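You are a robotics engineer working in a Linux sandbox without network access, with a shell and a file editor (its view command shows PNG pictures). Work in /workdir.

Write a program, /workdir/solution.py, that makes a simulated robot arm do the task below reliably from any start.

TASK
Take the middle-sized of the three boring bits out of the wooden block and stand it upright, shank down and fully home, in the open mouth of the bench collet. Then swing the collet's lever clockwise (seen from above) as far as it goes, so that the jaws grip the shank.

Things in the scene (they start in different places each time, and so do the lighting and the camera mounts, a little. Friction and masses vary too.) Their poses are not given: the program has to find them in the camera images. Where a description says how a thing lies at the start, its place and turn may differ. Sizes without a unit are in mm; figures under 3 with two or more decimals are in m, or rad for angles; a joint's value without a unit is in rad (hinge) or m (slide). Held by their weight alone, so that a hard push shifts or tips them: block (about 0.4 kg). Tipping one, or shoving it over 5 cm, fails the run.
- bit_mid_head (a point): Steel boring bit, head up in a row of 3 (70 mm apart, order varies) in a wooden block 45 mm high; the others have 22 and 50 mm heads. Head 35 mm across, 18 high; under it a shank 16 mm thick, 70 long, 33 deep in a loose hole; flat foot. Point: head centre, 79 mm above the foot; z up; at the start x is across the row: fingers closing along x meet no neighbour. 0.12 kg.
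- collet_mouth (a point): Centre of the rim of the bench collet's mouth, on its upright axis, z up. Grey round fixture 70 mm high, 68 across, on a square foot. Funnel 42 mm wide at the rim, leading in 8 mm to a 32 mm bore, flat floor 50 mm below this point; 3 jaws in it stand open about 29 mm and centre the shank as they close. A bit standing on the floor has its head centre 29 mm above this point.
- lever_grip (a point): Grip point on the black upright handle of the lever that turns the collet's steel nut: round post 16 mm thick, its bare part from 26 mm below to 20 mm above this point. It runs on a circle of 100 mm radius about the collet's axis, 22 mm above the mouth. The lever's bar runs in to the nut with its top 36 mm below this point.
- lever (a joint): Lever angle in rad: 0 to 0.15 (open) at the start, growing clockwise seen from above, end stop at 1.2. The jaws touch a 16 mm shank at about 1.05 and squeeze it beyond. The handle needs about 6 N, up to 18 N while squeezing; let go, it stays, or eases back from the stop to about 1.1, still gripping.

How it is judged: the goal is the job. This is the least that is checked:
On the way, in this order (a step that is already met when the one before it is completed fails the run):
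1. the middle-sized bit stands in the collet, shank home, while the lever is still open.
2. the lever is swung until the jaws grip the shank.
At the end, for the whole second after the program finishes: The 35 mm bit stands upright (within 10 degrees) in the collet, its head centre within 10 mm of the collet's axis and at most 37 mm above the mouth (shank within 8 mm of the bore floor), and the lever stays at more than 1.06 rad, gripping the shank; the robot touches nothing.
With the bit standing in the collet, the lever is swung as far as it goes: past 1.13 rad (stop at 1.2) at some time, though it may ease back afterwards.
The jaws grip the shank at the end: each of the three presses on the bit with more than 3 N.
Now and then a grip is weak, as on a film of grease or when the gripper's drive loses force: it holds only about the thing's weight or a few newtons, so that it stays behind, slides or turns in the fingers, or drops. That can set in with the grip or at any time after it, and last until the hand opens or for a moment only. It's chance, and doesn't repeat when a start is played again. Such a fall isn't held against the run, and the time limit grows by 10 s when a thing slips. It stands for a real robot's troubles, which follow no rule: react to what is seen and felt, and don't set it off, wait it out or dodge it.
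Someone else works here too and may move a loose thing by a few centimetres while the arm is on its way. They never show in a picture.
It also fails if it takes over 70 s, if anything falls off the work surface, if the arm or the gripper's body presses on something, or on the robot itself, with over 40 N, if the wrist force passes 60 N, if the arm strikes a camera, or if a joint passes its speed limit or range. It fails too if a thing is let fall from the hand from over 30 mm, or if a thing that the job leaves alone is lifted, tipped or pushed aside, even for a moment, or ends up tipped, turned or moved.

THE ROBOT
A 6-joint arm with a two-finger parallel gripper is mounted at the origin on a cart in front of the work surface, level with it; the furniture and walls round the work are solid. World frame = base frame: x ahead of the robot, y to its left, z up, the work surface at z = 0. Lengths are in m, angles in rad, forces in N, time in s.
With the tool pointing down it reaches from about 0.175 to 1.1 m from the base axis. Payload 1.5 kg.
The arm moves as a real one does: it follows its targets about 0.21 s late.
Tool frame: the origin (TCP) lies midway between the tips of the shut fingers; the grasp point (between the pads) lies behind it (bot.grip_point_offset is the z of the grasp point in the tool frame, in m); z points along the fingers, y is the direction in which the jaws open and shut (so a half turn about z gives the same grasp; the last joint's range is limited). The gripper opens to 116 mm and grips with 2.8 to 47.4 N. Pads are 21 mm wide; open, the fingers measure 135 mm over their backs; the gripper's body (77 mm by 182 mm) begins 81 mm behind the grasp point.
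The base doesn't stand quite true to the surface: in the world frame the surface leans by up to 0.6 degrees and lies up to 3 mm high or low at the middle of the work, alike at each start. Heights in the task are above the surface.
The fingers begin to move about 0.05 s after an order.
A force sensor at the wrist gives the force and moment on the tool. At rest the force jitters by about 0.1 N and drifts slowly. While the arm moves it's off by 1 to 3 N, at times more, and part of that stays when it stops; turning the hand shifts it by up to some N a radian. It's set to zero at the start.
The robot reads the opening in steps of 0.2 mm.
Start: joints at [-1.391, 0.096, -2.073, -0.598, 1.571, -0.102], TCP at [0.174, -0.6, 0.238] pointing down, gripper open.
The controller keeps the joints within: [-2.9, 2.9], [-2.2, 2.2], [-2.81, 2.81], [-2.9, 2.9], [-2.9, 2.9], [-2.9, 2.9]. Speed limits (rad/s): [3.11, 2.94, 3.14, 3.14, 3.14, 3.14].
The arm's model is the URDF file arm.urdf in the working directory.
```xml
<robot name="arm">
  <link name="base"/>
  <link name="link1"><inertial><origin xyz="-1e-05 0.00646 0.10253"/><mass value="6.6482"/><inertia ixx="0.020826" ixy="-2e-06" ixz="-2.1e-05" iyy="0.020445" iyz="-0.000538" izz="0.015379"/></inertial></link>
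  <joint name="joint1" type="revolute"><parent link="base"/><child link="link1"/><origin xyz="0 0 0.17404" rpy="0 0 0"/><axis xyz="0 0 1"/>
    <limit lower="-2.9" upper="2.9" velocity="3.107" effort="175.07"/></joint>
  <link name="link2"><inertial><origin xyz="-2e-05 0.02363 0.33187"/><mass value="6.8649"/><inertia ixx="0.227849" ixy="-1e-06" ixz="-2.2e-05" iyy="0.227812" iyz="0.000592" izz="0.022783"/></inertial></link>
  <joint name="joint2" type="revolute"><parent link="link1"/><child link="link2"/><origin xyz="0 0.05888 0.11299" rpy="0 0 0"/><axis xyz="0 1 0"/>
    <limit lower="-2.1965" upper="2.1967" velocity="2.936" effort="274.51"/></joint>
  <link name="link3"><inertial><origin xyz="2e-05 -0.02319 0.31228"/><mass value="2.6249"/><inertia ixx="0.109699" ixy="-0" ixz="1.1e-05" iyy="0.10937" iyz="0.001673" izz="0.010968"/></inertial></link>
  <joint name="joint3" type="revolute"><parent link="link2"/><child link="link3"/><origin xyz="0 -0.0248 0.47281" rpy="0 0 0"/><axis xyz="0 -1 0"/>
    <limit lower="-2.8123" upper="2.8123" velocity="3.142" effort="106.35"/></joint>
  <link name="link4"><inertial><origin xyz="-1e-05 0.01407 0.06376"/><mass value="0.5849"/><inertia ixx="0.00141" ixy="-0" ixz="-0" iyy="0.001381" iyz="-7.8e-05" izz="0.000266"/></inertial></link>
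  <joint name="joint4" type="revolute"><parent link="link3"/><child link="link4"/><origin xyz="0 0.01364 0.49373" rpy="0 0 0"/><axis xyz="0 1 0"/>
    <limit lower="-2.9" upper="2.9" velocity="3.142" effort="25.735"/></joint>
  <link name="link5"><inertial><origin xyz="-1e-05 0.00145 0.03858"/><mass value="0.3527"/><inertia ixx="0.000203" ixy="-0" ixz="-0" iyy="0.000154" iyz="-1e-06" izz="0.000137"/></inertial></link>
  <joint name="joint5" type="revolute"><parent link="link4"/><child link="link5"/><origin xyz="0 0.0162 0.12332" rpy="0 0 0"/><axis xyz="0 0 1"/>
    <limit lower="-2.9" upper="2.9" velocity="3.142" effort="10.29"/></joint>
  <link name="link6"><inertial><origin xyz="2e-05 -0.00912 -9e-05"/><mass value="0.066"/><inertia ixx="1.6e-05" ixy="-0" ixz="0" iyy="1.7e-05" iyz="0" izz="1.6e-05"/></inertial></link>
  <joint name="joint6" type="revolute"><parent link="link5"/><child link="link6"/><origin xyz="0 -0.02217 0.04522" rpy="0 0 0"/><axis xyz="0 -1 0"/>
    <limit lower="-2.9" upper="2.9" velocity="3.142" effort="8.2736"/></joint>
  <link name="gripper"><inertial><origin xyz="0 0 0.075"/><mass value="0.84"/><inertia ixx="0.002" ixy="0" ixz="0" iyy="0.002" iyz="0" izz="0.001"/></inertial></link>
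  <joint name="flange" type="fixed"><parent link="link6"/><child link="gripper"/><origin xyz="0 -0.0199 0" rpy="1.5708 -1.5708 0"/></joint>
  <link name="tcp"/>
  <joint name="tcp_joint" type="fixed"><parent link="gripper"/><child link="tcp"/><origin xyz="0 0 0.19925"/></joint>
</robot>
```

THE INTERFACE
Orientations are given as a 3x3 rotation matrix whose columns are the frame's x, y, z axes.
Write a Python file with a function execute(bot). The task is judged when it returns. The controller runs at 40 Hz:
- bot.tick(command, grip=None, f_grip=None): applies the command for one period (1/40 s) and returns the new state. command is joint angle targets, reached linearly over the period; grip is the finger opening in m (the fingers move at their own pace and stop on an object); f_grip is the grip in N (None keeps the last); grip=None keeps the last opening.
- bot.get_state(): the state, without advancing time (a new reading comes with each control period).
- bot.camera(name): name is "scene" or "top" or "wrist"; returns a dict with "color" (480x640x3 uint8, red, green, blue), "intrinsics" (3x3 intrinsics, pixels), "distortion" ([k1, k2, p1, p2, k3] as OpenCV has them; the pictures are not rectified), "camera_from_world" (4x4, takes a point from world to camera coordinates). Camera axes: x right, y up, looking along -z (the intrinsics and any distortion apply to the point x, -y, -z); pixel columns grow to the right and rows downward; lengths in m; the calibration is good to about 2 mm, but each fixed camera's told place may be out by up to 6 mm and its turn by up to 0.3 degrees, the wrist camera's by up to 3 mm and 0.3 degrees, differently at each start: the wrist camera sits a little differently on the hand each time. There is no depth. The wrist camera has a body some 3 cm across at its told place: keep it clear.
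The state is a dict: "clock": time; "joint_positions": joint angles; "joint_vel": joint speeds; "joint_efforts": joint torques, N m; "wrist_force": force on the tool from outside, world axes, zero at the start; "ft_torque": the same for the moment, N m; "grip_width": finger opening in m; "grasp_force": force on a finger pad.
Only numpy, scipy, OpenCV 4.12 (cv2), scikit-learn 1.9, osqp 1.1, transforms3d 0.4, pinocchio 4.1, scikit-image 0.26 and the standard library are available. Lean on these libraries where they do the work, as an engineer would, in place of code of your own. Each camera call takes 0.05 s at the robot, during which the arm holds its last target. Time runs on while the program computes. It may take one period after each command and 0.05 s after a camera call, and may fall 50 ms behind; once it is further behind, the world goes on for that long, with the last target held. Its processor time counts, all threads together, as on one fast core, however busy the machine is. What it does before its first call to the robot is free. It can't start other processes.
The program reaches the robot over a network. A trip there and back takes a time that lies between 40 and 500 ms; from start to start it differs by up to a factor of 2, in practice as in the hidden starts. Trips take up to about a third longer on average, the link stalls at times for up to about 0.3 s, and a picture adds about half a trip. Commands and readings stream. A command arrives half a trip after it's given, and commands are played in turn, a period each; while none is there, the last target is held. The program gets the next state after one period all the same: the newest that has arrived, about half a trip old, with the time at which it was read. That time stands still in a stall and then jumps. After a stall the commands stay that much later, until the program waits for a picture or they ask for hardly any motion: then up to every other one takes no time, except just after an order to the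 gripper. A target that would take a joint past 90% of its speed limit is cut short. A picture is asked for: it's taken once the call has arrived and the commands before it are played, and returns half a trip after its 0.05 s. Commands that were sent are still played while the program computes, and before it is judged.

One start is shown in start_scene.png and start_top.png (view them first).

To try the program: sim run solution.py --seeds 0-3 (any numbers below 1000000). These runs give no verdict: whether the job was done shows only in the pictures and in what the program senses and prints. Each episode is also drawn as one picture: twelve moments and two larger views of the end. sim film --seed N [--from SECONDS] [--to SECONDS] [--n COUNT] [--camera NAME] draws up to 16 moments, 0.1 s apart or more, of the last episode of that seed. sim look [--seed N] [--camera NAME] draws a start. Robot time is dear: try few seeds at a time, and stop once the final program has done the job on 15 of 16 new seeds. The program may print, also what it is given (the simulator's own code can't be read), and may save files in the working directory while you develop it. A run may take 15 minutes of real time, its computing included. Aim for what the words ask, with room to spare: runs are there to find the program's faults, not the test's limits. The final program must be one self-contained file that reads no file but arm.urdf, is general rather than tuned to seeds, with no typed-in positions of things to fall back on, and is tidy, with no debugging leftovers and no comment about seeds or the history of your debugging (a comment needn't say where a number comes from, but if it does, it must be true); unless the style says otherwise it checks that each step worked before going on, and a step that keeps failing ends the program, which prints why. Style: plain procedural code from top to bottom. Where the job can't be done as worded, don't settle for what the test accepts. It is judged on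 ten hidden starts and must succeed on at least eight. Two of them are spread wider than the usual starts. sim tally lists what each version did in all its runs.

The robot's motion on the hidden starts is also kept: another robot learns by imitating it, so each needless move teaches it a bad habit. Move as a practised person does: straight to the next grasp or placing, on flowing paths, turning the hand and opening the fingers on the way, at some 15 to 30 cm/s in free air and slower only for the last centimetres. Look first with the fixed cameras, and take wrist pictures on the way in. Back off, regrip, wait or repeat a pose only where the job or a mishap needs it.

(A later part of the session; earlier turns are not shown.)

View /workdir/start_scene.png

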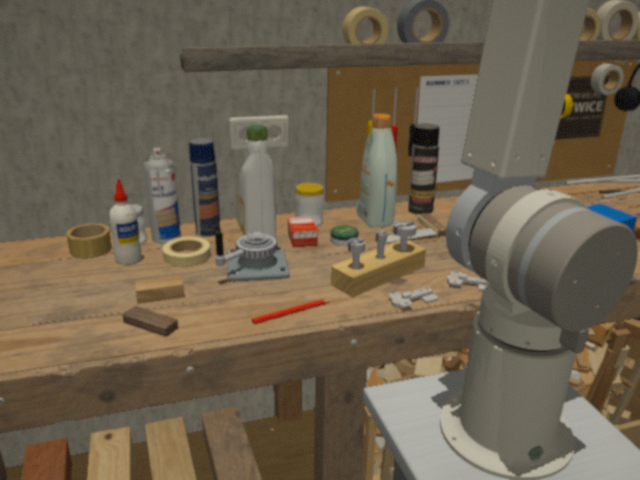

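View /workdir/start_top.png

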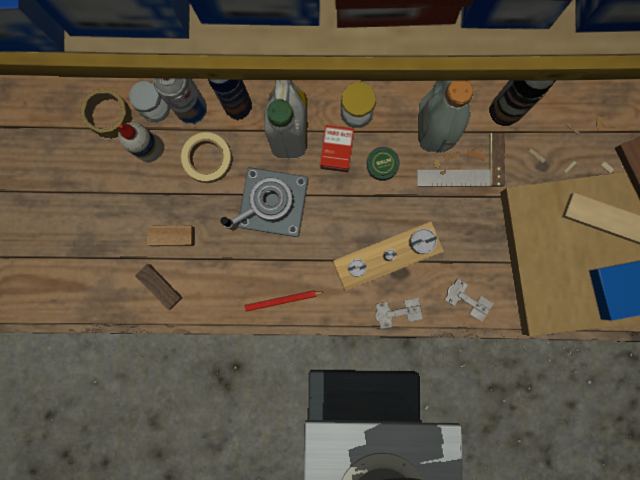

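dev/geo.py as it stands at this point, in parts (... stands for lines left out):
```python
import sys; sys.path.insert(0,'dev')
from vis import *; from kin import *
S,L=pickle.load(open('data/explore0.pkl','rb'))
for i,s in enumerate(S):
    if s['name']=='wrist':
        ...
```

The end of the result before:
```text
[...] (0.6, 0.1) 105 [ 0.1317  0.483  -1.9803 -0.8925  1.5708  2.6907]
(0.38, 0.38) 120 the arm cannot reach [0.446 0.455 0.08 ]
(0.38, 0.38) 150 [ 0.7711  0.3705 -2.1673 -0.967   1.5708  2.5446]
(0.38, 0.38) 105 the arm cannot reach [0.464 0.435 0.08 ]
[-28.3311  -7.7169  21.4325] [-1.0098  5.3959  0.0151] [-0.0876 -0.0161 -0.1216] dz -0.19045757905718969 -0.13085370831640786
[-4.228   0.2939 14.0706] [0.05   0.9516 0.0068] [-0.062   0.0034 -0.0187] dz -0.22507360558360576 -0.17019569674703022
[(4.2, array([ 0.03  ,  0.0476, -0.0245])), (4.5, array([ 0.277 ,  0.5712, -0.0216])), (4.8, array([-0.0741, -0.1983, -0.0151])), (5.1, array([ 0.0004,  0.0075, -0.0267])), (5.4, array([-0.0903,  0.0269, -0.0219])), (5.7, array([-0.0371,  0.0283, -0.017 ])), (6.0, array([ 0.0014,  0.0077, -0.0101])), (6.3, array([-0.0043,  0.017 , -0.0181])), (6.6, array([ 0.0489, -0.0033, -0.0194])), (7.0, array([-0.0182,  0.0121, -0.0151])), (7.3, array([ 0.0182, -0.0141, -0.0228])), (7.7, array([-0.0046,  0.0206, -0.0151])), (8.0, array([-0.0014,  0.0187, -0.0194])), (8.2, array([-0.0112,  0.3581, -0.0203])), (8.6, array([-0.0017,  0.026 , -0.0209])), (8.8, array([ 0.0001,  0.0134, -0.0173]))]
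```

```bash
cd /workdir; cat > solution.py <<'E'
"""Stand the 35 mm boring bit in the bench collet and swing the lever to its stop.

The overhead camera finds the things, wrist pictures taken on the way in refine them, and the wrist
force tells when the bit is home and when the lever is at its stop. Units are m, rad, N and s.
"""
from itertools import product
from types import SimpleNamespace

import cv2
import numpy as np
import pinocchio as pin
from scipy import ndimage
from scipy.interpolate import BSpline
from scipy.spatial.transform import Rotation, Slerp

# Sizes of the things; heights are above the work surface.
HEAD_RADII = (0.011, 0.0175, 0.025)
HEAD_RADIUS, HEAD_HEIGHT = HEAD_RADII[1], 0.018
SHANK_RADIUS, HEAD_ABOVE_FOOT = 0.008, 0.079
BIT_PITCH, BLOCK_TOP, BLOCK_HALF_WIDTH = 0.070, 0.045, 0.032
HEAD_Z_IN_BLOCK, HEAD_Z_IN_COLLET = 0.091, 0.099
HEAD_Z_LYING, TILT_LYING = 0.0185, 0.135  # resting on the rims of its head and its foot
MOUTH_Z, NUT_RADIUS = 0.070, 0.045
FOOT_HALF, FOOT_Z = 0.0645, 0.012
LEVER_RADIUS, LEVER_TRAVEL, LEVER_START_MAX = 0.100, 1.2, 0.15
POST_RADIUS, POST_BOTTOM, POST_TOP = 0.008, 0.066, 0.112

# How the job is done; heights are those of the grasp point between the pads.
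PERIOD = 1 / 40
TRAVEL_SPEED, APPROACH_SPEED, ACCELERATION, TURN_RATE = 0.28, 0.12, 0.7, 1.3
LOOK_Z, CARRY_Z, OVER_MOUTH_Z, POST_GRIP_Z = 0.15, 0.21, 0.175, 0.095
WIDE_OPENING, BIT_OPENING, POST_OPENING = 0.116, 0.054, 0.040
BIT_SQUEEZE, POST_SQUEEZE = 20.0, 14.0
BUMP_FORCE, HOME_FORCE, STOP_FORCE = 12.0, 4.0, 23.0
TRIES = 4
WORK_AREA = np.array([[0.25, -0.45], [0.85, 0.60]])  # what is searched in the overhead picture
MAP_CELL = 0.004
UP = np.array([0.0, 0.0, 1.0])

MODEL = pin.buildModelFromUrdf("arm.urdf")
DATA = MODEL.createData()
TCP, FLANGE = MODEL.getFrameId("tcp"), MODEL.getFrameId("gripper")


class Failure(Exception):
    """A step that cannot be completed."""


# ------------------------------------------------------------------ geometry

def wrap(angle, period=2 * np.pi):
    return (angle + period / 2) % period - period / 2


def heading(angle):
    """Horizontal unit vector(s)."""
    return np.stack([np.cos(angle), np.sin(angle), np.zeros_like(angle)], -1)


def azimuth(vector):
    return np.arctan2(vector[1], vector[0])


def at_height(point, z):
    return np.array([point[0], point[1], z])


def apart(a, b):
    """Horizontal distance."""
    return np.linalg.norm(a[:2] - b[:2])


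def hand_rotation(yaw, lean=0.0):
    """Fingers down and the camera's side towards `yaw`, with the body leaning that way by `lean`."""
    return Rotation.from_euler("ZYX", [yaw, lean, np.pi]).as_matrix()


def frame_pose(joints, frame=TCP):
    pin.framesForwardKinematics(MODEL, DATA, np.asarray(joints, float))
    return DATA.oMf[frame].homogeneous.copy()


def solve_joints(arm, joints, position, rotation):
    """Joint angles near `joints` that put the grasp point at this pose, or None."""
    tcp = position - arm.bot.grip_point_offset * rotation[:, 2]
    for _ in range(30):
        pose = frame_pose(joints)
        error = np.r_[tcp - pose[:3, 3], pin.log3(rotation @ pose[:3, :3].T)]
        if np.abs(error).max() < 1e-5:
            return joints if np.all(np.abs(joints) < MODEL.upperPositionLimit - 0.03) else None
        jacobian = pin.computeFrameJacobian(MODEL, DATA, joints, TCP, pin.LOCAL_WORLD_ALIGNED)
        step = np.linalg.solve(jacobian, error)
        joints = joints + step / max(1.0, np.abs(step).max() / 0.4)
    return None


# ------------------------------------------------------------------ moving and feeling

def connect(bot):
    state = bot.get_state()
    joints = np.array(state["joint_positions"])
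    arm = SimpleNamespace(bot=bot, state=state, joints=joints, rotation=frame_pose(joints)[:3, :3],
                          speed=0.0, grip_order=(None, None), mount=None, mount_error=None)
    arm.position = arm.start = measured_position(arm)
    return arm


def measured_position(arm):
    return (frame_pose(arm.state["joint_positions"]) @ [0, 0, arm.bot.grip_point_offset, 1])[:3]


def order_grip(arm, opening, force=None):
    """The order goes out with the next command."""
    arm.grip_order = (opening, force)


def send(arm, position, rotation):
    joints = solve_joints(arm, arm.joints, position, rotation)
    if joints is None:
        raise Failure(f"the arm cannot reach {np.round(position, 3)}")
    arm.joints, arm.position, arm.rotation = joints, position, rotation
    arm.state = arm.bot.tick(joints, *arm.grip_order)
    arm.grip_order = (None, None)


def hold(arm, seconds, until):
    """Keep the target; True as soon as `until` holds."""
    arm.speed = 0.0
    for _ in range(round(seconds / PERIOD)):
        send(arm, arm.position, arm.rotation)
        if until():
            return True
    return False


def follow(arm, points, rotations, limits, end_speed=0.0, until=None):
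    """Run along a finely sampled path within its speed limits; True if `until` cut it short."""
    chords = np.diff(points, axis=0)
    steps = np.maximum(np.linalg.norm(chords, axis=1), 1e-7)
    turns = (rotations[1:] * rotations[:-1].inv()).magnitude() + 1e-9
    bends = np.linalg.norm(np.diff(chords / steps[:, None], axis=0), axis=1) + 1e-9
    speeds = np.full(len(points), limits)
    speeds[1:] = np.minimum(speeds[1:], TURN_RATE * steps / turns)
    speeds[1:-1] = np.minimum(speeds[1:-1], np.sqrt(1.5 * ACCELERATION * steps[1:] / bends))
    speeds[0], speeds[-1] = min(arm.speed, speeds[0]), min(end_speed, speeds[-1])
    gain = 2 * ACCELERATION * np.r_[0, np.cumsum(steps)]
    speeding_up = np.minimum.accumulate(speeds ** 2 - gain) + gain
    braking = np.minimum.accumulate((speeds ** 2 + gain)[::-1])[::-1] - gain
    speeds = np.sqrt(np.maximum(0, np.minimum(speeding_up, braking)))
    times = np.r_[0, np.cumsum(2 * steps / (speeds[1:] + speeds[:-1]))]
    ticks = np.linspace(0, times[-1], int(np.ceil(times[-1] / PERIOD)) + 1)[1:]
    positions = np.column_stack([np.interp(ticks, times, axis) for axis in points.T])
    for position, rotation, speed in zip(positions, Slerp(times, rotations)(ticks).as_matrix(),
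                                         np.interp(ticks, times, speeds)):
        send(arm, position, rotation)
        arm.speed = speed
        if until and until():
            arm.speed = 0.0
            return True
    return False


def move(arm, corners, rotation=None, speed=TRAVEL_SPEED, end_speed=0.0, turn=(0.0, 1.0), until=None):
    """Flow past the corners to the last one, turning the hand over the share `turn` of the way."""
    control = np.array([arm.position, *corners])
    degree = min(2, len(control) - 1)
    knots = np.r_[[0] * degree, np.linspace(0, 1, len(control) - degree + 1), [1] * degree]
    points = BSpline(knots, control, degree)(np.linspace(0, 1, 160))
    way = np.r_[0, np.cumsum(np.linalg.norm(np.diff(points, axis=0), axis=1) + 1e-9)]
    share = np.interp(way / way[-1], turn, [0, 1])
    ends = Rotation.from_matrix([arm.rotation, arm.rotation if rotation is None else rotation])
    rotations = Slerp([0, 1], ends)(np.clip(share ** 2 * (3 - 2 * share), 0, 1))
    return follow(arm, points, rotations, speed, end_speed, until)


def fly_to(arm, target, rotation, end_speed=0.08, until=None):
    """Rise clear of everything on the bench, cross over and come down onto `target`."""
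    z = max(arm.position[2], target[2])
    corners = [at_height(target, z), target] if z > target[2] + 0.01 else [target]
    low = arm.position[2] < LOOK_Z - 0.02
    if low:
        corners = [at_height(arm.position, LOOK_Z - 0.02), at_height(arm.position, z + 0.01), *corners]
    return move(arm, corners, rotation, end_speed=end_speed, turn=(0.3 if low else 0.0, 0.9), until=until)


def pushed_up(arm, force):
    """A test for an upward force on the tool of `force` more than now."""
    before = arm.state["wrist_force"][2]
    return lambda: arm.state["wrist_force"][2] - before > force


def arrive(arm, bumped):
    """Let the arm catch up with its target; False if it meets something first."""
    hold(arm, 1.2, lambda: bumped() or np.linalg.norm(measured_position(arm) - arm.position) < 0.003)
    return not bumped()


def ease_off(arm):
    """Take the target back to where the hand really is."""
    arm.speed = 0.0
    move(arm, [measured_position(arm)])


def let_go(arm, opening):
    """Open the fingers, stop pressing, and wait until they are clear of what they held."""
    clear = min(arm.state["grip_width"] + 0.008, opening - 0.003)
    order_grip(arm, opening)
    ease_off(arm)
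    if not hold(arm, 2.0, lambda: arm.state["grip_width"] > clear):
        raise Failure("the fingers do not open")


def holds_head(arm):
    return abs(arm.state["grip_width"] - 2 * HEAD_RADIUS) < 0.006


def grip_head(arm):
    """Shut the fingers on the head, once more if the grip feels weak; False if it is not there."""
    for _ in range(2):
        order_grip(arm, 0.0, BIT_SQUEEZE)
        firm = hold(arm, 1.2, lambda: arm.state["grasp_force"] > 0.7 * BIT_SQUEEZE
                    or arm.state["grip_width"] < HEAD_RADIUS)
        if firm:
            hold(arm, 0.15, lambda: holds_head(arm))
            if holds_head(arm):
                return True
        let_go(arm, BIT_OPENING)
        if firm:
            break
    print("The fingers got no firm grip on the head.")
    return False


# ------------------------------------------------------------------ pictures

def take_picture(arm, name):
    shot = arm.bot.camera(name)
    red, green, blue = cv2.split(cv2.GaussianBlur(shot["color"].astype(np.float32), (0, 0), 0.8))
    view = SimpleNamespace(
        intrinsics=np.asarray(shot["intrinsics"]), distortion=np.asarray(shot["distortion"]),
        pose=np.linalg.inv(shot["camera_from_world"]),
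        warmth=(red - blue) / (red + blue + 10),  # high on wood and low on steel, lit or shaded
        light=np.sqrt((red + green + blue) / 3))
    if name == "wrist" and arm.mount is not None:
        if arm.mount_error is None:
            arm.mount_error = find_mount_error(arm, view)
        view.pose[:3, 3] += view.pose[:3, :3] @ arm.mount[:3, :3].T @ arm.mount_error
    return view


def sample(view, image, points):
    """Image values at a two-dimensional array of world points."""
    local = ((points - view.pose[:3, 3]) @ view.pose[:3, :3]).astype(np.float32)
    depth = np.maximum(-local[..., 2], 1e-3)
    x, y = local[..., 0] / depth, -local[..., 1] / depth
    k1, k2, p1, p2, k3 = view.distortion.tolist()
    r2 = np.minimum(x * x + y * y, 2.0)
    radial = 1 + r2 * (k1 + r2 * (k2 + r2 * k3))
    (fx, _, cx), (_, fy, cy) = view.intrinsics[:2].tolist()
    columns = fx * (x * radial + 2 * p1 * x * y + p2 * (r2 + 2 * x * x)) + cx
    rows = fy * (y * radial + 2 * p2 * x * y + p1 * (r2 + 2 * y * y)) + cy
    return cv2.remap(image, columns, rows, cv2.INTER_LINEAR, borderMode=cv2.BORDER_REPLICATE)


def steel_map(view, area, z, cell):
    """Plan of the plane at height z, indexed [x, y]: 0 on wood, 1 on anything grey."""
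    axes = [np.arange(low, high, cell) for low, high in area.T]
    warmth = sample(view, view.warmth, np.stack(np.meshgrid(*axes, z, indexing="ij"), -1)[:, :, 0])
    wood = np.percentile(warmth[::3, ::3], 65)
    return np.clip((wood - 0.07 - warmth) / 0.10, 0, 1).astype(np.float32)


def disc_response(steel, radius, rim, cell):
    """How well a steel disc with a rim of wood round it fits at each cell."""
    reach = int((radius + rim) / cell) + 2
    distance = np.hypot(*np.mgrid[-reach:reach + 1, -reach:reach + 1]) * cell
    disc, gap, outer = (np.clip((r - distance) / cell + 0.5, 0, 1)
                        for r in (radius, radius + rim / 4, radius + rim))
    return cv2.filter2D(steel, -1, disc / disc.sum() - (outer - gap) / (outer - gap).sum())


def peaks(response, size, least):
    """Cells of the local maxima, best first."""
    cells = np.argwhere((response == cv2.dilate(response, np.ones((size, size)))) & (response > least))
    return cells[np.argsort(-response[tuple(cells.T)])]


def fit_outline(view, image, outline, guess, span, gaps, count=7):
    """Coarse-to-fine search for the outline across which the image rises most, going outwards.

    `outline` maps rows of parameters to points and outward normals; `gaps` are the sampling
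    distances from the outline in each round. Returns the parameters and the mean rise.
    """
    best, span = np.array(guess, float), np.array(span, float)
    grid = np.stack(np.meshgrid(*[np.linspace(-1, 1, count)] * len(best)), -1).reshape(-1, len(best))
    for gap in gaps:
        trials = best + span * grid
        points, normals = outline(trials)
        rise = (sample(view, image, points + gap * normals)
                - sample(view, image, points - gap * normals)).mean(1)
        best, span = trials[np.argmax(rise)], span * 2.4 / (count - 1)
    return best, rise.max()


def fit_cylinder(view, image, guess, radius, bottom, top, span):
    """Axis of an upright cylinder from its silhouette, and the contrast there."""
    normals = heading(np.linspace(0, 2 * np.pi, 40, endpoint=False))
    points = at_height(guess, top) + radius * normals
    points[normals @ (view.pose[:3, 3] - at_height(guess, top)) > radius, 2] = bottom
    shift, contrast = fit_outline(view, image, lambda s: (points + (s @ np.eye(2, 3))[:, None], normals),
                                  [0, 0], [span, span], [0.003, 0.0015, 0.0012], 9)
    return guess[:2] + shift, contrast


def fit_foot(view, guess, span, gaps):
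    """Place and turn (x, y, angle) of the collet's square foot, and the contrast there."""
    edge = np.tile(FOOT_HALF * (1 + 1j * np.linspace(-0.9, 0.9, 10)), 4)
    eye = view.pose[0, 3] + 1j * view.pose[1, 3]

    def outline(poses):
        sides = np.repeat(1j ** np.arange(4), 10) * np.exp(1j * poses[:, 2:])
        points = poses[:, :1] + 1j * poses[:, 1:2] + sides * edge
        z = np.where(((eye - points) / sides).real > 0, 0.0, FOOT_Z)
        return np.stack([points.real, points.imag, z], -1), heading(np.angle(sides))

    return fit_outline(view, view.warmth, outline, guess, span, gaps)


def find_mount_error(arm, view):
    """How far the wrist camera is from its told place in the tool frame, from where the fingertips appear."""
    points, normals = [], []
    for side, share in product((-1, 1), np.linspace(0, 1, 8)):
        y = side * arm.state["grip_width"] / 2
        points += [[0.016 * share - 0.008, y, 0],                    # end of the pad
                   [-0.0095, y, -0.003 - 0.025 * share],             # far edge of the pad
                   [0.0105, y + side * (0.004 + 0.004 * share), 0]]  # near edge of the finger's end
        normals += [[0, -side, 0], [-0.7, -0.7 * side, 0], [1, 0, 0]]
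    points, normals = np.array(points), np.array(normals)
    in_hand = SimpleNamespace(**{**vars(view), "pose": arm.mount})
    shift, contrast = fit_outline(in_hand, view.light, lambda s: (points + s[:, None], normals),
                                  [0, 0, 0], [0.004, 0.004, 0.003], [0.0015, 0.0008, 0.0008])
    return -shift if contrast > 1.0 else np.zeros(3)


# ------------------------------------------------------------------ finding the things

def find_row(view):
    """The middle-sized head, the row's direction and the steps along it to the other two, or None."""
    cell = 0.0025
    steel = steel_map(view, WORK_AREA, HEAD_Z_IN_BLOCK + 0.005, cell)
    small, middle, large = (disc_response(steel, radius, 0.008, cell) for radius in HEAD_RADII)
    others = [cv2.dilate(response, np.ones((3, 3))) for response in (small, large)]
    angles = np.radians(np.arange(360.0))
    pitch = heading(angles)[:, :2].T * BIT_PITCH / cell
    row, best = None, 0.72
    for peak, steps in product(peaks(middle, 7, 0.4), ((-1, 1), (1, 2), (2, 1))):
        scores = (middle[tuple(peak)] + sum(
            ndimage.map_coordinates(response, peak[:, None] + step * pitch, order=1)
            for response, step in zip(others, steps))) / 3
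        if scores.max() > best:
            best = scores.max()
            row = SimpleNamespace(head=WORK_AREA[0] + peak * cell, angle=angles[scores.argmax()], steps=steps)
    return row


def find_collet(view):
    """The collet's axis, the turn of its foot and the azimuth of its lever, or None."""
    cell = 0.005
    response = disc_response(steel_map(view, WORK_AREA, FOOT_Z, cell), FOOT_HALF, 0.03, cell)
    fits = [fit_foot(view, [*(WORK_AREA[0] + peak * cell), 0], [0.012, 0.012, np.pi / 4], [0.008, 0.004, 0.003])
            for peak in peaks(response, 13, 0.3)[:5]]
    pose, contrast = max(fits, key=lambda fit: fit[1], default=(None, 0))
    if contrast < 0.1:
        return None
    angles = np.radians(np.arange(0, 360, 0.5))
    spokes = heading(angles)[:, None]
    post = at_height(pose, 0) + LEVER_RADIUS * spokes + np.linspace(0.08, POST_TOP, 5)[:, None] * UP
    bar = at_height(pose, 0.05) + np.linspace(0.07, LEVER_RADIUS, 7)[:, None] * spokes
    black_on_steel = sample(view, view.light, post).mean(1) + 15 * sample(view, view.warmth, bar).mean(1)
    return SimpleNamespace(axis=pose[:2], turn=pose[2], lever=angles[np.argmin(black_on_steel)])


def find_tall_things(view, collet):
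    """Map cells under large grey or blue shapes such as bottles, which may reach up to the hand's body."""
    steel = np.uint8(steel_map(view, WORK_AREA, 0.0, MAP_CELL) > 0.5)
    draw_disc(steel, collet.axis, FOOT_HALF + 0.005, 0)
    steel = cv2.morphologyEx(steel, cv2.MORPH_OPEN, cv2.getStructuringElement(cv2.MORPH_ELLIPSE, (11, 11)))
    _, labels, stats, _ = cv2.connectedComponentsWithStats(steel)
    large = stats[:, cv2.CC_STAT_AREA] * MAP_CELL ** 2 > 0.0055
    on_bench = stats[:, cv2.CC_STAT_TOP] > 0  # the floor runs out of the map towards the robot
    return ndimage.binary_dilation((large & on_bench)[labels] & (steel > 0), iterations=2)


def find_lying_bit(view, earlier):
    """Head position and azimuth (foot to head) of a bit lying where the earlier picture had none, or None."""
    cell = 0.003
    now, before = (steel_map(v, WORK_AREA, HEAD_Z_LYING, cell) for v in (view, earlier))
    fresh = np.clip(now - cv2.dilate(before, np.ones((2, 2))), 0, 1)
    x, y = np.mgrid[-32:33, -32:33] * cell
    bit, best = None, 0.45
    for angle in np.radians(np.arange(0, 360, 10)):
        along, across = x * np.cos(angle) + y * np.sin(angle), np.abs(y * np.cos(angle) - x * np.sin(angle))
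        head = (np.abs(along) < HEAD_HEIGHT / 2) & (across < HEAD_RADIUS)
        shank = (along < 0) & (along > -HEAD_ABOVE_FOOT) & (across < SHANK_RADIUS) & ~head
        rim = ndimage.binary_dilation(head | shank, iterations=3) & ~ndimage.binary_dilation(head | shank)
        shape = (head / head.sum() + shank / shank.sum()) / 2
        score = cv2.filter2D(fresh, -1, 0.7 * shape - rim / rim.sum()) + cv2.filter2D(now, -1, 0.3 * shape)
        if score.max() > best:
            best = score.max()
            place = WORK_AREA[0] + cell * np.array(np.unravel_index(score.argmax(), score.shape))
            bit = SimpleNamespace(head=at_height(place, HEAD_Z_LYING), angle=angle, tilt=TILT_LYING)
    return bit


def refine_head(view, guess, span):
    """The 35 mm head standing in the block within `span` of `guess`, or None."""
    head, contrast = fit_cylinder(view, view.warmth, guess, HEAD_RADIUS, HEAD_Z_IN_BLOCK - HEAD_HEIGHT / 2,
                                  HEAD_Z_IN_BLOCK + HEAD_HEIGHT / 2, span)
    return head if contrast > 0.09 else None


def find_head(view, guess):
    """The 35 mm head in a wrist picture, even if the block has been moved from `guess`, or None."""
    cell = 0.0015
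    area = guess + np.array([[-0.09], [0.09]])
    response = disc_response(steel_map(view, area, HEAD_Z_IN_BLOCK + 0.004, cell), HEAD_RADIUS, 0.007, cell)
    found = peaks(response, 11, 0.68)
    return refine_head(view, area[0] + found[0] * cell, 0.004) if len(found) else None


def refine_collet(view, collet):
    pose, contrast = fit_foot(view, [*collet.axis, collet.turn], [0.016, 0.016, 0.06],
                              [0.006, 0.003, 0.0015, 0.0015])
    if contrast < 0.04:
        raise Failure("the wrist camera does not see the collet")
    collet.axis, collet.turn = pose[:2], pose[2]


def refine_lever(view, collet):
    """Azimuth of the lever from its black post, near where it is believed to be."""
    post, contrast = fit_cylinder(view, view.light, post_position(collet, collet.lever), POST_RADIUS,
                                  POST_BOTTOM, POST_TOP, 0.014)
    if contrast < 1.0 or abs(apart(post, collet.axis) - LEVER_RADIUS) > 0.008:
        return False
    collet.lever += wrap(azimuth(post - collet.axis) - collet.lever)
    return True


def refine_lying_bit(view, bit):
    """Fit the silhouette of the lying bit in a wrist picture; False if it is not there."""
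    sight = view.pose[:3, 3] - bit.head
    half = HEAD_HEIGHT / 2
    # Rows: distance along the bit, distance to its side, and the outward direction in those terms.
    flanks = [(a, s * SHANK_RADIUS, 0, s) for s in (-1, 1) for a in np.linspace(-0.075, -0.018, 9)]
    flanks += [(a, s * HEAD_RADIUS, 0, s) for s in (-1, 1) for a in np.linspace(-0.006, 0.006, 5)]
    ends = [(half, s * HEAD_RADIUS, 1, 0) for s in np.linspace(-0.85, 0.85, 8)]
    ends += [(-half, s * HEAD_RADIUS, -1, 0) for s in (-0.85, -0.7, 0.7, 0.85)]
    ends += [(-HEAD_ABOVE_FOOT, s * SHANK_RADIUS, -1, 0) for s in (-0.6, -0.2, 0.2, 0.6)]
    along, side, out_along, out_side = np.array(flanks + ends).T[:, :, None]
    radius = np.where(along < -half - 1e-6, SHANK_RADIUS, HEAD_RADIUS)
    bulge = np.sqrt(np.maximum(radius ** 2 - side ** 2, 0))

    def outline(poses):
        axis = (np.cos(bit.tilt) * heading(poses[:, 2]) + np.sin(bit.tilt) * UP)[:, None]
        across = np.cross(axis, sight)
        across /= np.linalg.norm(across, axis=-1, keepdims=True)
        points = np.insert(poses[:, :2], 2, bit.head[2], axis=1)[:, None] + along * axis + side * across
        facing = np.sign(((view.pose[:3, 3] - points) * axis).sum(-1, keepdims=True))
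        points = points - out_along * facing * bulge * np.cross(across, axis)
        return points, out_along * axis + out_side * across

    pose, contrast = fit_outline(view, view.warmth, outline, [*bit.head[:2], bit.angle], [0.018, 0.018, 0.25],
                                 [0.006, 0.003, 0.002, 0.0015], 9)
    bit.head, bit.angle = at_height(pose, bit.head[2]), pose[2]
    return contrast > 0.06


# ------------------------------------------------------------------ choosing how to hold the hand

def draw_disc(grid, centre, radius, value):
    row, column = np.round((centre[:2] - WORK_AREA[0]) / MAP_CELL).astype(int).tolist()
    cv2.circle(grid, (column, row), round(radius / MAP_CELL), value, -1)


def height_map(scene, with_lever=True):
    """Heights of what the hand must keep clear of."""
    heights = np.zeros(scene.tall.shape, np.float32)
    row, collet = scene.row, scene.collet
    pitch = BIT_PITCH * heading(row.angle)[:2]
    for step in np.linspace(min(0, *row.steps), max(row.steps), 9):
        draw_disc(heights, row.head + step * pitch, BLOCK_HALF_WIDTH + 0.006, BLOCK_TOP)
    draw_disc(heights, collet.axis, NUT_RADIUS + 0.004, MOUTH_Z)
    for step, radius in zip(row.steps, HEAD_RADII[::2]):
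        draw_disc(heights, row.head + step * pitch, radius, HEAD_Z_IN_BLOCK + HEAD_HEIGHT / 2)
    if with_lever:
        draw_disc(heights, post_position(collet, collet.lever), POST_RADIUS + 0.012, POST_TOP)
    heights[scene.tall] = 0.3
    return heights


def count_clashes(arm, heights, poses, opening):
    """How many points of the hand and wrist dip into the height map; infinite if a pose is out of reach."""
    body = product(np.linspace(-0.0385, 0.0385, 5), np.linspace(-0.091, 0.091, 11), (-0.081, -0.11, -0.14))
    fingers = [(x, side * (opening / 2 + back * (0.0095 + 0.25 * up)), -arm.bot.grip_point_offset - up)
               for x, side, back, up in product((-0.0105, 0, 0.0105), (-1, 1), (0, 1), np.arange(0, 0.09, 0.015))]
    camera = arm.mount[:3, 3] - arm.bot.grip_point_offset * UP + np.array(list(product((-0.02, 0.02), repeat=3)))
    hand = np.array([*body, *fingers, *camera])
    joints, count = arm.joints, 0
    for position, rotation in poses:
        joints = solve_joints(arm, joints, position, rotation)
        if joints is None or abs(joints[5]) > 2.8 or np.sin(joints[4]) < 0.35:
            return np.inf
        wrist = [DATA.oMi[k].translation + offset for k in (4, 5, 6) for offset in product((-0.045, 0.045), repeat=3)]
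        points = np.vstack([position + hand @ rotation.T, wrist])
        under = ndimage.map_coordinates(heights, ((points[:, :2] - WORK_AREA[0]) / MAP_CELL).T, order=0)
        count += np.count_nonzero(points[:, 2] < under + 0.003)
    return count


def first_clear(options, clashes, what):
    """The first option without clashes, or else the one with the fewest."""
    counts = []
    for option in options:
        counts.append(clashes(option))
        if counts[-1] == 0:
            break
    if min(counts) == np.inf:
        raise Failure(f"no pose of the hand reaches {what}")
    return options[int(np.argmin(counts))]


def post_position(collet, angle, z=POST_GRIP_Z):
    return at_height(collet.axis, z) + LEVER_RADIUS * heading(angle)


def lever_pose(collet, angle, style):
    """Hand on the post with the lever at this azimuth; `style` is (yaw from the lever, lean)."""
    return post_position(collet, angle), hand_rotation(angle + style[0], style[1])


def choose_lever_style(arm, scene):
    """Pads square to the swing and the hand upright, unless joint 6 or tall things call for a change."""
    collet, heights = scene.collet, height_map(scene, with_lever=False)
    choices = sorted(product((0, 1), np.radians([0, 12, -12, 24, -24]), np.radians([0, 15, 30])),
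                     key=lambda choice: choice[0] + 1.2 * abs(choice[1]) + choice[2])
    styles = [(-lead, -lean) if flipped else (np.pi - lead, lean) for flipped, lead, lean in choices]
    neutral = (at_height(collet.axis, 0.3), hand_rotation(0.0))
    angles = collet.lever - np.linspace(0, LEVER_TRAVEL + 0.15, 6)
    return first_clear(styles, lambda style: count_clashes(
        arm, heights, [neutral, *(lever_pose(collet, angle, style) for angle in angles)], POST_OPENING), "the lever")


def choose_block_yaw(arm, scene):
    """Fingers closing across the row, unless the hand's body would meet something tall."""
    yaw = azimuth(arm.rotation[:, 0])
    across = yaw + wrap(scene.row.angle - yaw, np.pi)
    yaws = across + np.radians([0, 15, -15, 30, -30, 45, -45, 60, -60, 75, -75, 90, -90, 180])
    head, heights = at_height(scene.row.head, HEAD_Z_IN_BLOCK), height_map(scene)
    return first_clear(yaws, lambda yaw: count_clashes(arm, heights, [(head, hand_rotation(yaw))], BIT_OPENING),
                       "the bit")


def choose_collet_rotation(arm, scene, lean):
    """Rotation for seating the bit: as near as the room allows to the one the lever needs next."""
    collet, heights = scene.collet, height_map(scene)
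    home = at_height(collet.axis, HEAD_Z_IN_COLLET)
    near = at_height(0.7 * home + 0.3 * arm.position, CARRY_Z)
    next_poses = [lever_pose(collet, collet.lever - swing, scene.lever_style) for swing in (0, LEVER_TRAVEL)]
    next_poses = [(at_height(position, 0.3), rotation) for position, rotation in next_poses]
    yaws = collet.lever + scene.lever_style[0] + np.radians(sorted(range(-180, 180, 15), key=abs))
    return first_clear([hand_rotation(yaw, lean) for yaw in yaws], lambda rotation: count_clashes(
        arm, heights, [(near, rotation), (home, rotation), *next_poses], BIT_OPENING), "the collet")


def lying_grasp(bit, side, lean):
    """Grasp on a lying head, the body leaning away from the foot; `side` 1 has the camera on the head's side.

    Returns the position, the rotation, and the lean of the hand at which the bit hangs upright.
    """
    rotation = hand_rotation(bit.angle + (0 if side > 0 else np.pi), side * lean)
    return bit.head - 0.005 * rotation[:, 2], rotation, side * (lean + bit.tilt - np.pi / 2)


def choose_lying_grasp(arm, scene, bit):
    heights = height_map(scene)
    choices = list(product(np.radians([42, 32, 52, 22]), (1, -1)))
    yaw = azimuth(arm.rotation[:, 0])
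    choices.sort(key=lambda c: abs(c[0] - 0.73) + 0.02 * abs(wrap(bit.angle + (c[1] < 0) * np.pi - yaw)))

    def clashes(choice):
        position, rotation, _ = lying_grasp(bit, choice[1], choice[0])
        return count_clashes(arm, heights, [(position, rotation)], BIT_OPENING)

    lean, side = first_clear(choices, clashes, "the fallen bit")
    return side, lean


# ------------------------------------------------------------------ the steps of the job
# A grasp is (lean of the hand at which the bit hangs upright, head centre from the grasp point in the tool frame).

def survey(arm):
    view = take_picture(arm, "top")
    row, collet = find_row(view), find_collet(view)
    if row is None or collet is None:
        raise Failure(f"the overhead picture does not show the {'collet' if row else 'row of bits'}")
    arm.mount = np.linalg.inv(frame_pose(arm.state["joint_positions"])) @ take_picture(arm, "wrist").pose
    scene = SimpleNamespace(view=view, row=row, collet=collet, tall=find_tall_things(view, collet))
    scene.lever_style = choose_lever_style(arm, scene)
    return scene


def pick_from_block(arm, scene):
    """Grip the bit standing in the block; returns the grasp, or None."""
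    row = scene.row
    order_grip(arm, WIDE_OPENING)
    for _ in range(TRIES):
        yaw = choose_block_yaw(arm, scene)
        fly_to(arm, at_height(row.head, LOOK_Z), hand_rotation(yaw))
        expected, head = row.head, find_head(take_picture(arm, "wrist"), row.head)
        if head is None:
            print("The bit is not where it was in the block.")
            return None
        row.head = head
        if apart(head, expected) < 0.018:
            break
        print("The block has been moved.")
    order_grip(arm, BIT_OPENING)
    if abs(wrap(yaw - row.angle, np.pi)) > 0.4:  # wide-open fingers could land on a neighbour
        hold(arm, 1.0, lambda: arm.state["grip_width"] < BIT_OPENING + 0.025)
    bumped = pushed_up(arm, BUMP_FORCE)
    if not move(arm, [at_height(head, z) for z in (0.135, 0.115, HEAD_Z_IN_BLOCK)], speed=APPROACH_SPEED, until=bumped):
        head = refine_head(take_picture(arm, "wrist"), head, 0.008)
        if head is not None and apart(head, row.head) > 0.003:
            move(arm, [at_height(head, HEAD_Z_IN_BLOCK)])
        if head is not None and arrive(arm, bumped) and grip_head(arm):
            return 0.0, np.zeros(3)
    print("The grasp in the block failed.")
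    return None


def pick_lying(arm, scene, bit):
    """Grip the head of the fallen bit with a leaning hand and lift it; returns the grasp, or None."""
    side, lean = choose_lying_grasp(arm, scene, bit)
    yaw = azimuth(lying_grasp(bit, side, lean)[1][:, 0])
    order_grip(arm, WIDE_OPENING)
    fly_to(arm, at_height(bit.head, LOOK_Z), hand_rotation(yaw))
    if not refine_lying_bit(take_picture(arm, "wrist"), bit):
        print("The wrist camera does not find the fallen bit.")
        return None
    position, rotation, upright_lean = lying_grasp(bit, side, lean)
    order_grip(arm, BIT_OPENING)
    move(arm, [at_height(position, 0.12), position + 0.025 * UP], rotation, speed=0.15, end_speed=0.03, turn=(0, 0.7))
    bumped = pushed_up(arm, BUMP_FORCE)
    if move(arm, [position], speed=0.03, until=bumped) or not arrive(arm, bumped):
        ease_off(arm)
    offset = rotation.T @ (bit.head - measured_position(arm))
    if not grip_head(arm):
        return None
    move(arm, [at_height(arm.position, 0.14)], speed=0.2, end_speed=0.15, until=lambda: not holds_head(arm))
    return upright_lean, offset


def pick_from_collet(arm, scene):
    """Feel for a bit that has dropped into the collet; returns the grasp, or None."""
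    collet = scene.collet
    order_grip(arm, BIT_OPENING + 0.01)
    fly_to(arm, at_height(collet.axis, LOOK_Z), choose_collet_rotation(arm, scene, 0.0))
    refine_collet(take_picture(arm, "wrist"), collet)
    bumped = pushed_up(arm, BUMP_FORCE)
    corners = [at_height(collet.axis, z) for z in (0.135, HEAD_Z_IN_COLLET)]
    if not move(arm, corners, speed=0.06, until=bumped) and arrive(arm, bumped) and grip_head(arm):
        return 0.0, np.zeros(3)
    return None


def pick_again(arm, scene):
    """After a slip or a missed grasp, find out where the bit is and grip it; returns the grasp, or None."""
    here, grasp = measured_position(arm), None
    if apart(here, scene.row.head) < 0.03:
        grasp = pick_from_block(arm, scene)
    elif apart(here, scene.collet.axis) < 0.012:
        grasp = pick_from_collet(arm, scene)
    if grasp:
        return grasp
    order_grip(arm, BIT_OPENING)
    aside = at_height(0.6 * arm.start[:2] + 0.4 * scene.row.head, arm.start[2])
    fly_to(arm, aside, hand_rotation(azimuth(aside) - 0.7), end_speed=0.0)
    view = take_picture(arm, "top")
    row, bit = find_row(view), find_lying_bit(view, scene.view)
    if bit:
        print(f"The bit lies on the bench at {np.round(bit.head[:2], 3)}.")
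        return pick_lying(arm, scene, bit)
    if row:
        scene.row = row
        return pick_from_block(arm, scene)
    return pick_from_collet(arm, scene)


def contact_point(arm, before, z):
    """Where the line of the force felt since the state `before` passes through height z."""
    force, moment = (np.subtract(arm.state[key], before[key]) for key in ("wrist_force", "ft_torque"))
    point = frame_pose(arm.state["joint_positions"], FLANGE)[:3, 3] + np.cross(force, moment) / (force @ force)
    return point + force * (z - point[2]) / force[2]


def carry_to_collet(arm, scene, grasp):
    """Lift the bit over its neighbours and bring its foot above the mouth; False if it slips on the way."""
    lean, offset = grasp
    rotation = choose_collet_rotation(arm, scene, lean)
    here, there = arm.position, at_height(scene.collet.axis, OVER_MOUTH_Z) - rotation @ offset
    corners = [at_height(here, max(here[2] + 0.02, 0.135)), at_height(here, CARRY_Z),
               at_height(0.75 * here + 0.25 * there, CARRY_Z), at_height(there, CARRY_Z), there]
    if move(arm, corners, rotation, end_speed=0.05, turn=(0.2, 0.9), until=lambda: not holds_head(arm)):
        return False
    refine_collet(take_picture(arm, "wrist"), scene.collet)
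    return True


def seat_bit(arm, scene, grasp):
    """Lower the bit until it is felt to stand on the floor of the bore; False if it slips first."""
    aim = at_height(scene.collet.axis, 0.0) - arm.rotation @ grasp[1]
    for _ in range(TRIES):
        before, bumped = arm.state, pushed_up(arm, BUMP_FORCE)
        if arm.position[2] > aim[2] + HEAD_Z_IN_COLLET + 0.005:
            move(arm, [aim + z * UP for z in (0.165, 0.15, HEAD_Z_IN_COLLET + 0.005)], speed=0.1, end_speed=0.02,
                 until=lambda: bumped() or not holds_head(arm))
        if not bumped():
            home = pushed_up(arm, HOME_FORCE)
            move(arm, [aim + (HEAD_Z_IN_COLLET - 0.011) * UP], speed=0.015, until=lambda: home() or not holds_head(arm))
        if not holds_head(arm):
            return False
        if measured_position(arm)[2] < aim[2] + HEAD_Z_IN_COLLET + 0.025:
            return True
        print("The foot has met the collet's rim.")
        if bumped():
            miss = at_height(contact_point(arm, before, MOUTH_Z)[:2] - scene.collet.axis, 0.0)
            aim -= miss * min(0.7, 0.02 / np.linalg.norm(miss))
        move(arm, [at_height(arm.position, 0.165), aim + OVER_MOUTH_Z * UP])
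        arrive(arm, lambda: False)
    raise Failure("the bit does not go into the collet")


def put_bit_in_collet(arm, scene):
    grasp = pick_from_block(arm, scene)
    for tries_left in reversed(range(TRIES)):
        if grasp:
            in_collet = apart(arm.position, scene.collet.axis) < 0.005
            if (in_collet or carry_to_collet(arm, scene, grasp)) and seat_bit(arm, scene, grasp):
                let_go(arm, BIT_OPENING + 0.006)
                print(f"The bit stands home in the collet at {arm.state['clock']:.1f} s.")
                return
            print(f"The bit has slipped from the fingers at {arm.state['clock']:.1f} s.")
        if tries_left:
            grasp = pick_again(arm, scene)
    raise Failure("the bit could not be brought to the collet")


def reach_for_post(arm, scene):
    """Come down round the lever's post, looking at it on the way; False if that fails."""
    collet, style = scene.collet, scene.lever_style
    fly_to(arm, post_position(collet, collet.lever, LOOK_Z - 0.01), hand_rotation(collet.lever + style[0]))
    if not refine_lever(take_picture(arm, "wrist"), collet):
        print("The wrist camera does not find the lever's post.")
        return False
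    post, rotation = lever_pose(collet, collet.lever, style)
    order_grip(arm, POST_OPENING)
    bumped = pushed_up(arm, BUMP_FORCE)
    corners = [at_height(post, 0.132), at_height(post, 0.12), post]
    if move(arm, corners, rotation, speed=APPROACH_SPEED, until=bumped):
        return False
    # A hold with a little play, as on a crank: clamped pads would strain the lever sideways.
    order_grip(arm, 2 * POST_RADIUS + 0.002, POST_SQUEEZE)
    return arrive(arm, bumped) and hold(arm, 1.0, lambda: arm.state["grip_width"] < 2 * POST_RADIUS + 0.005)


def swing_lever(arm, scene, open_angle):
    """Push the post round until it is felt to stop; False if the fingers give way or lose it first."""
    collet, rest_force = scene.collet, np.array(arm.state["wrist_force"])
    angles = np.linspace(collet.lever, open_angle - LEVER_TRAVEL - 0.22, 200)
    points, rotations = zip(*(lever_pose(collet, angle, scene.lever_style) for angle in angles))
    squeezing = open_angle - angles > LEVER_TRAVEL - LEVER_START_MAX + 0.03

    def post_angle():
        angle = azimuth(measured_position(arm)[:2] - collet.axis)
        play = (arm.state["grip_width"] / 2 - POST_RADIUS) / LEVER_RADIUS
        return open_angle + wrap(angle - open_angle) + play

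    def resistance():
        return (arm.state["wrist_force"] - rest_force) @ heading(post_angle() + np.pi / 2)

    def ended():
        return (resistance() > STOP_FORCE or arm.state["grip_width"] > 2 * POST_RADIUS + 0.012
                or np.linalg.norm(arm.state["wrist_force"]) > 42)

    if not follow(arm, np.array(points), Rotation.from_matrix(rotations), np.where(squeezing, 0.025, 0.14), until=ended):
        hold(arm, 0.6, ended)
    collet.lever = post_angle()
    swing = open_angle - collet.lever
    print(f"The lever was swung by {swing:.2f} rad, against {resistance():.0f} N at the end.")
    return resistance() > STOP_FORCE - 3 and swing > LEVER_TRAVEL - LEVER_START_MAX - 0.05


def tighten_collet(arm, scene):
    collet, open_angle = scene.collet, None
    for _ in range(TRIES):
        if not reach_for_post(arm, scene):
            let_go(arm, 0.075)
            continue
        open_angle = collet.lever if open_angle is None else open_angle
        at_stop = swing_lever(arm, scene, open_angle)
        let_go(arm, max(0.075, min(arm.state["grip_width"] + 0.03, WIDE_OPENING)))
        if at_stop:
            stop_angle = collet.lever
            hold(arm, 0.5, lambda: arm.state["grip_width"] > 0.045)
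            move(arm, [at_height(arm.position, LOOK_Z + 0.02)])
            collet.lever += 0.05
            if refine_lever(take_picture(arm, "wrist"), collet) and collet.lever - stop_angle < 0.17:
                print(f"Done: let go, the lever rests {collet.lever - stop_angle:.2f} rad short of its stop.")
                return
    raise Failure("the lever could not be brought to its stop")


def execute(bot):
    arm = connect(bot)
    try:
        scene = survey(arm)
        put_bit_in_collet(arm, scene)
        tighten_collet(arm, scene)
    except Failure as failure:
        print(f"Stopped: {failure}.")
E
cat > dev/off.py <<'E'
import sys,pickle,time; sys.path.insert(0,'.')
import numpy as np, cv2, solution as so
from types import SimpleNamespace as NS
np.set_printoptions(precision=3,suppress=True)
S,L=pickle.load(open('data/explore0.pkl','rb'))
class Bot:
    grip_point_offset=-.0115
    def get_state(s): return S[0]['state']
    def camera(s,n): return dict(S[0],color=s.im) if n=='top' else S[2]
ims=[]
for s in range(80):
    b=Bot(); b.im=cv2.imread(f'data/reg_{s}.png')[...,::-1].copy(); t=time.time()
    arm=so.connect(b); sc=so.survey(arm); yaw=so.choose_block_yaw(arm,sc); t=time.time()-t
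    arm.position=so.at_height(sc.row.head,.091); arm.rotation=so.hand_rotation(yaw); arm.joints=so.solve_joints(arm,arm.joints,arm.position,arm.rotation)
    R=so.choose_collet_rotation(arm,sc,0)
    print(s,sc.row.head,'off %.0f'%np.degrees(so.wrap(yaw-sc.row.angle,np.pi)),sc.collet.axis,'lever %.0f'%np.degrees(sc.collet.lever),np.degrees(sc.lever_style).round(),'ins %.0f'%np.degrees(so.wrap(so.azimuth(R[:,0])-sc.collet.lever-sc.lever_style[0])),'%.3f'%t)
    if s<20: ims.append(np.uint8(np.sqrt(so.height_map(sc)/.3)*255)[::-1,::-1])
cv2.imwrite('dev/m.png',np.vstack([np.hstack(ims[i*5:i*5+5]) for i in range(4)]))
E
python3 dev/off.py
```

View /workdir/dev/m.png

```text
0 [ 0.518 -0.062] off 0 [0.547 0.245] lever 125 [180.   0.] ins 0 0.068
1 [ 0.463 -0.083] off 0 [0.52  0.254] lever 152 [180.   0.] ins 0 0.060
2 [ 0.565 -0.098] off 0 [0.496 0.192] lever 126 [180.   0.] ins 0 0.050
3 [ 0.515 -0.05 ] off 0 [0.539 0.196] lever 138 [180.   0.] ins 0 0.050
4 [ 0.538 -0.205] off 0 [0.488 0.253] lever 128 [180.   0.] ins 0 0.052
5 [ 0.51 -0.2 ] off 0 [0.476 0.149] lever 134 [180.   0.] ins 0 0.050
6 [ 0.542 -0.138] off 0 [0.494 0.234] lever 130 [180.   0.] ins -0 0.048
7 [ 0.492 -0.08 ] off 0 [0.598 0.252] lever 132 [180.   0.] ins 0 0.057
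8 [ 0.573 -0.135] off 0 [0.491 0.282] lever 144 [180.   0.] ins 0 0.061
9 [ 0.562 -0.06 ] off 0 [0.528 0.175] lever 146 [180.   0.] ins -0 0.055
10 [0.52  0.058] off 0 [0.604 0.24 ] lever 134 [180.   0.] ins -0 0.056
11 [ 0.502 -0.013] off 0 [0.458 0.264] lever 119 [192.   0.] ins 0 0.054
12 [0.448 0.055] off 0 [0.461 0.317] lever 126 [192.   0.] ins 0 0.053
13 [ 0.52  -0.047] off 0 [0.586 0.271] lever 127 [180.   0.] ins 0 0.050
14 [ 0.518 -0.195] off 0 [0.515 0.208] lever 142 [180.   0.] ins 0 0.050
15 [ 0.555 -0.182] off 0 [0.456 0.138] lever 136 [180.   0.] ins 0 0.050
16 [0.613 0.06 ] off 0 [0.455 0.116] lever 119 [180.   0.] ins 0 0.053
17 [0.575 0.037] off 0 [0.471 0.217] lever 137 [180.   0.] ins 0 0.057
18 [ 0.598 -0.175] off 0 [0.561 0.17 ] lever 124 [180.   0.] ins 0 0.055
19 [ 0.547 -0.093] off 0 [0.504 0.235] lever 120 [180.   0.] ins -0 0.055
20 [ 0.54  -0.117] off 0 [0.499 0.295] lever 134 [180.   0.] ins -0 0.056
21 [0.448 0.008] off 0 [0.478 0.271] lever 121 [192.   0.] ins 0 0.058
22 [ 0.603 -0.145] off 0 [0.469 0.223] lever 142 [180.   0.] ins 0 0.057
23 [0.54  0.072] off 0 [0.534 0.258] lever 124 [180.   0.] ins 0 0.058
24 [ 0.552 -0.177] off 0 [0.507 0.199] lever 140 [180.   0.] ins -0 0.056
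25 [ 0.512 -0.215] off 0 [0.544 0.152] lever 134 [180.   0.] ins -0 0.059
26 [ 0.488 -0.11 ] off 0 [0.513 0.162] lever 144 [180.   0.] ins 0 0.058
27 [ 0.49  -0.155] off 0 [0.473 0.218] lever 128 [180.   0.] ins 0 0.057
28 [ 0.557 -0.037] off 0 [0.445 0.297] lever 122 [192.   0.] ins 0 0.059
29 [ 0.397 -0.177] off 0 [0.538 0.262] lever 146 [180.   0.] ins -0 0.054
30 [ 0.578 -0.13 ] off 0 [0.414 0.271] lever 138 [180.   0.] ins 0 0.054
31 [ 0.535 -0.045] off 0 [0.491 0.192] lever 154 [180.   0.] ins 0 0.054
32 [ 0.562 -0.03 ] off 0 [0.475 0.131] lever 130 [180.   0.] ins 0 0.056
33 [ 0.547 -0.065] off 0 [0.585 0.252] lever 130 [180.   0.] ins 0 0.059
34 [ 0.613 -0.102] off 0 [0.446 0.251] lever 142 [180.   0.] ins 0 0.058
35 [ 0.61  -0.083] off 0 [0.482 0.189] lever 134 [180.   0.] ins 0 0.058
36 [ 0.518 -0.073] off 0 [0.522 0.17 ] lever 132 [180.   0.] ins 0 0.060
37 [0.508 0.008] off 0 [0.535 0.253] lever 146 [180.   0.] ins 0 0.059
38 [ 0.617 -0.093] off 15 [0.531 0.22 ] lever 148 [180.   0.] ins 0 0.063
39 [ 0.46 -0.1 ] off 0 [0.523 0.287] lever 128 [180.   0.] ins -0 0.063
40 [ 0.552 -0.143] off 0 [0.432 0.098] lever 121 [180.   0.] ins 0 0.068
41 [ 0.573 -0.205] off 0 [0.447 0.272] lever 144 [180.   0.] ins 0 0.065
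42 [ 0.528 -0.083] off 0 [0.478 0.243] lever 140 [180.   0.] ins 0 0.062
43 [ 0.53  -0.028] off 0 [0.433 0.334] lever 131 [192.   0.] ins 0 0.059
44 [ 0.565 -0.153] off 0 [0.55  0.118] lever 145 [180.   0.] ins 0 0.069
45 [0.518 0.005] off 0 [0.563 0.25 ] lever 144 [180.   0.] ins 0 0.068
46 [0.565 0.015] off 0 [0.538 0.221] lever 136 [180.   0.] ins -0 0.060
47 [0.605 0.013] off 0 [0.501 0.202] lever 146 [180.   0.] ins 0 0.056
48 [ 0.583 -0.013] off 0 [0.433 0.231] lever 140 [180.   0.] ins 0 0.054
49 [ 0.532 -0.143] off 0 [0.545 0.123] lever 142 [180.   0.] ins 0 0.054
50 [ 0.557 -0.138] off 0 [0.467 0.198] lever 154 [180.   0.] ins 0 0.055
51 [ 0.578 -0.19 ] off 0 [0.483 0.135] lever 148 [180.   0.] ins -0 0.054
52 [ 0.585 -0.01 ] off 0 [0.468 0.075] lever 122 [180.   0.] ins -0 0.050
53 [ 0.547 -0.105] off 0 [0.522 0.222] lever 146 [180.   0.] ins 0 0.054
54 [ 0.515 -0.08 ] off 0 [0.471 0.154] lever 141 [180.   0.] ins -0 0.058
55 [ 0.63  -0.057] off 15 [0.524 0.329] lever 130 [180.   0.] ins 0 0.054
56 [ 0.528 -0.03 ] off 0 [0.503 0.272] lever 148 [180.   0.] ins -0 0.051
57 [ 0.54  -0.015] off 0 [0.589 0.233] lever 132 [180.   0.] ins 0 0.053
58 [0.528 0.045] off 0 [0.506 0.222] lever 130 [180.   0.] ins 0 0.052
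59 [0.562 0.04 ] off 0 [0.479 0.317] lever 126 [192.   0.] ins 0 0.058
60 [ 0.5   -0.083] off 0 [0.495 0.213] lever 150 [180.   0.] ins 0 0.058
61 [ 0.48  -0.153] off 0 [0.504 0.298] lever 147 [180.   0.] ins 0 0.058
62 [ 0.475 -0.005] off 0 [0.483 0.267] lever 128 [180.   0.] ins 0 0.055
63 [ 0.585 -0.005] off 0 [0.427 0.251] lever 120 [192.   0.] ins -0 0.056
64 [0.43  0.062] off 0 [0.475 0.232] lever 140 [180.   0.] ins 0 0.049
65 [0.635 0.065] off 0 [0.485 0.172] lever 124 [180.   0.] ins 0 0.051
66 [ 0.485 -0.153] off 0 [0.586 0.289] lever 141 [180.   0.] ins -0 0.056
67 [ 0.603 -0.09 ] off 0 [0.552 0.236] lever 133 [180.   0.] ins -0 0.056
68 [ 0.637 -0.088] off 45 [0.439 0.282] lever 136 [180.   0.] ins 0 0.053
69 [ 0.547 -0.045] off 0 [0.5   0.177] lever 141 [180.   0.] ins -0 0.054
70 [ 0.578 -0.04 ] off 0 [0.452 0.317] lever 154 [180.   0.] ins 0 0.051
71 [ 0.547 -0.18 ] off 0 [0.489 0.227] lever 150 [180.   0.] ins 0 0.055
72 [0.5   0.005] off 0 [0.492 0.229] lever 124 [180.   0.] ins 0 0.057
73 [ 0.505 -0.013] off 0 [0.491 0.256] lever 141 [180.   0.] ins -0 0.056
74 [ 0.607 -0.065] off 0 [0.561 0.257] lever 144 [180.   0.] ins 0 0.056
75 [ 0.522 -0.013] off 0 [0.483 0.24 ] lever 143 [180.   0.] ins 0 0.054
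76 [ 0.5   -0.068] off 0 [0.508 0.214] lever 140 [180.   0.] ins 0 0.050
77 [0.627 0.01 ] off 0 [0.467 0.288] lever 128 [180.   0.] ins 0 0.057
78 [ 0.538 -0.057] off 0 [0.492 0.168] lever 146 [180.   0.] ins 0 0.060
79 [0.56  0.067] off 0 [0.499 0.224] lever 144 [180.   0.] ins 0 0.060
```

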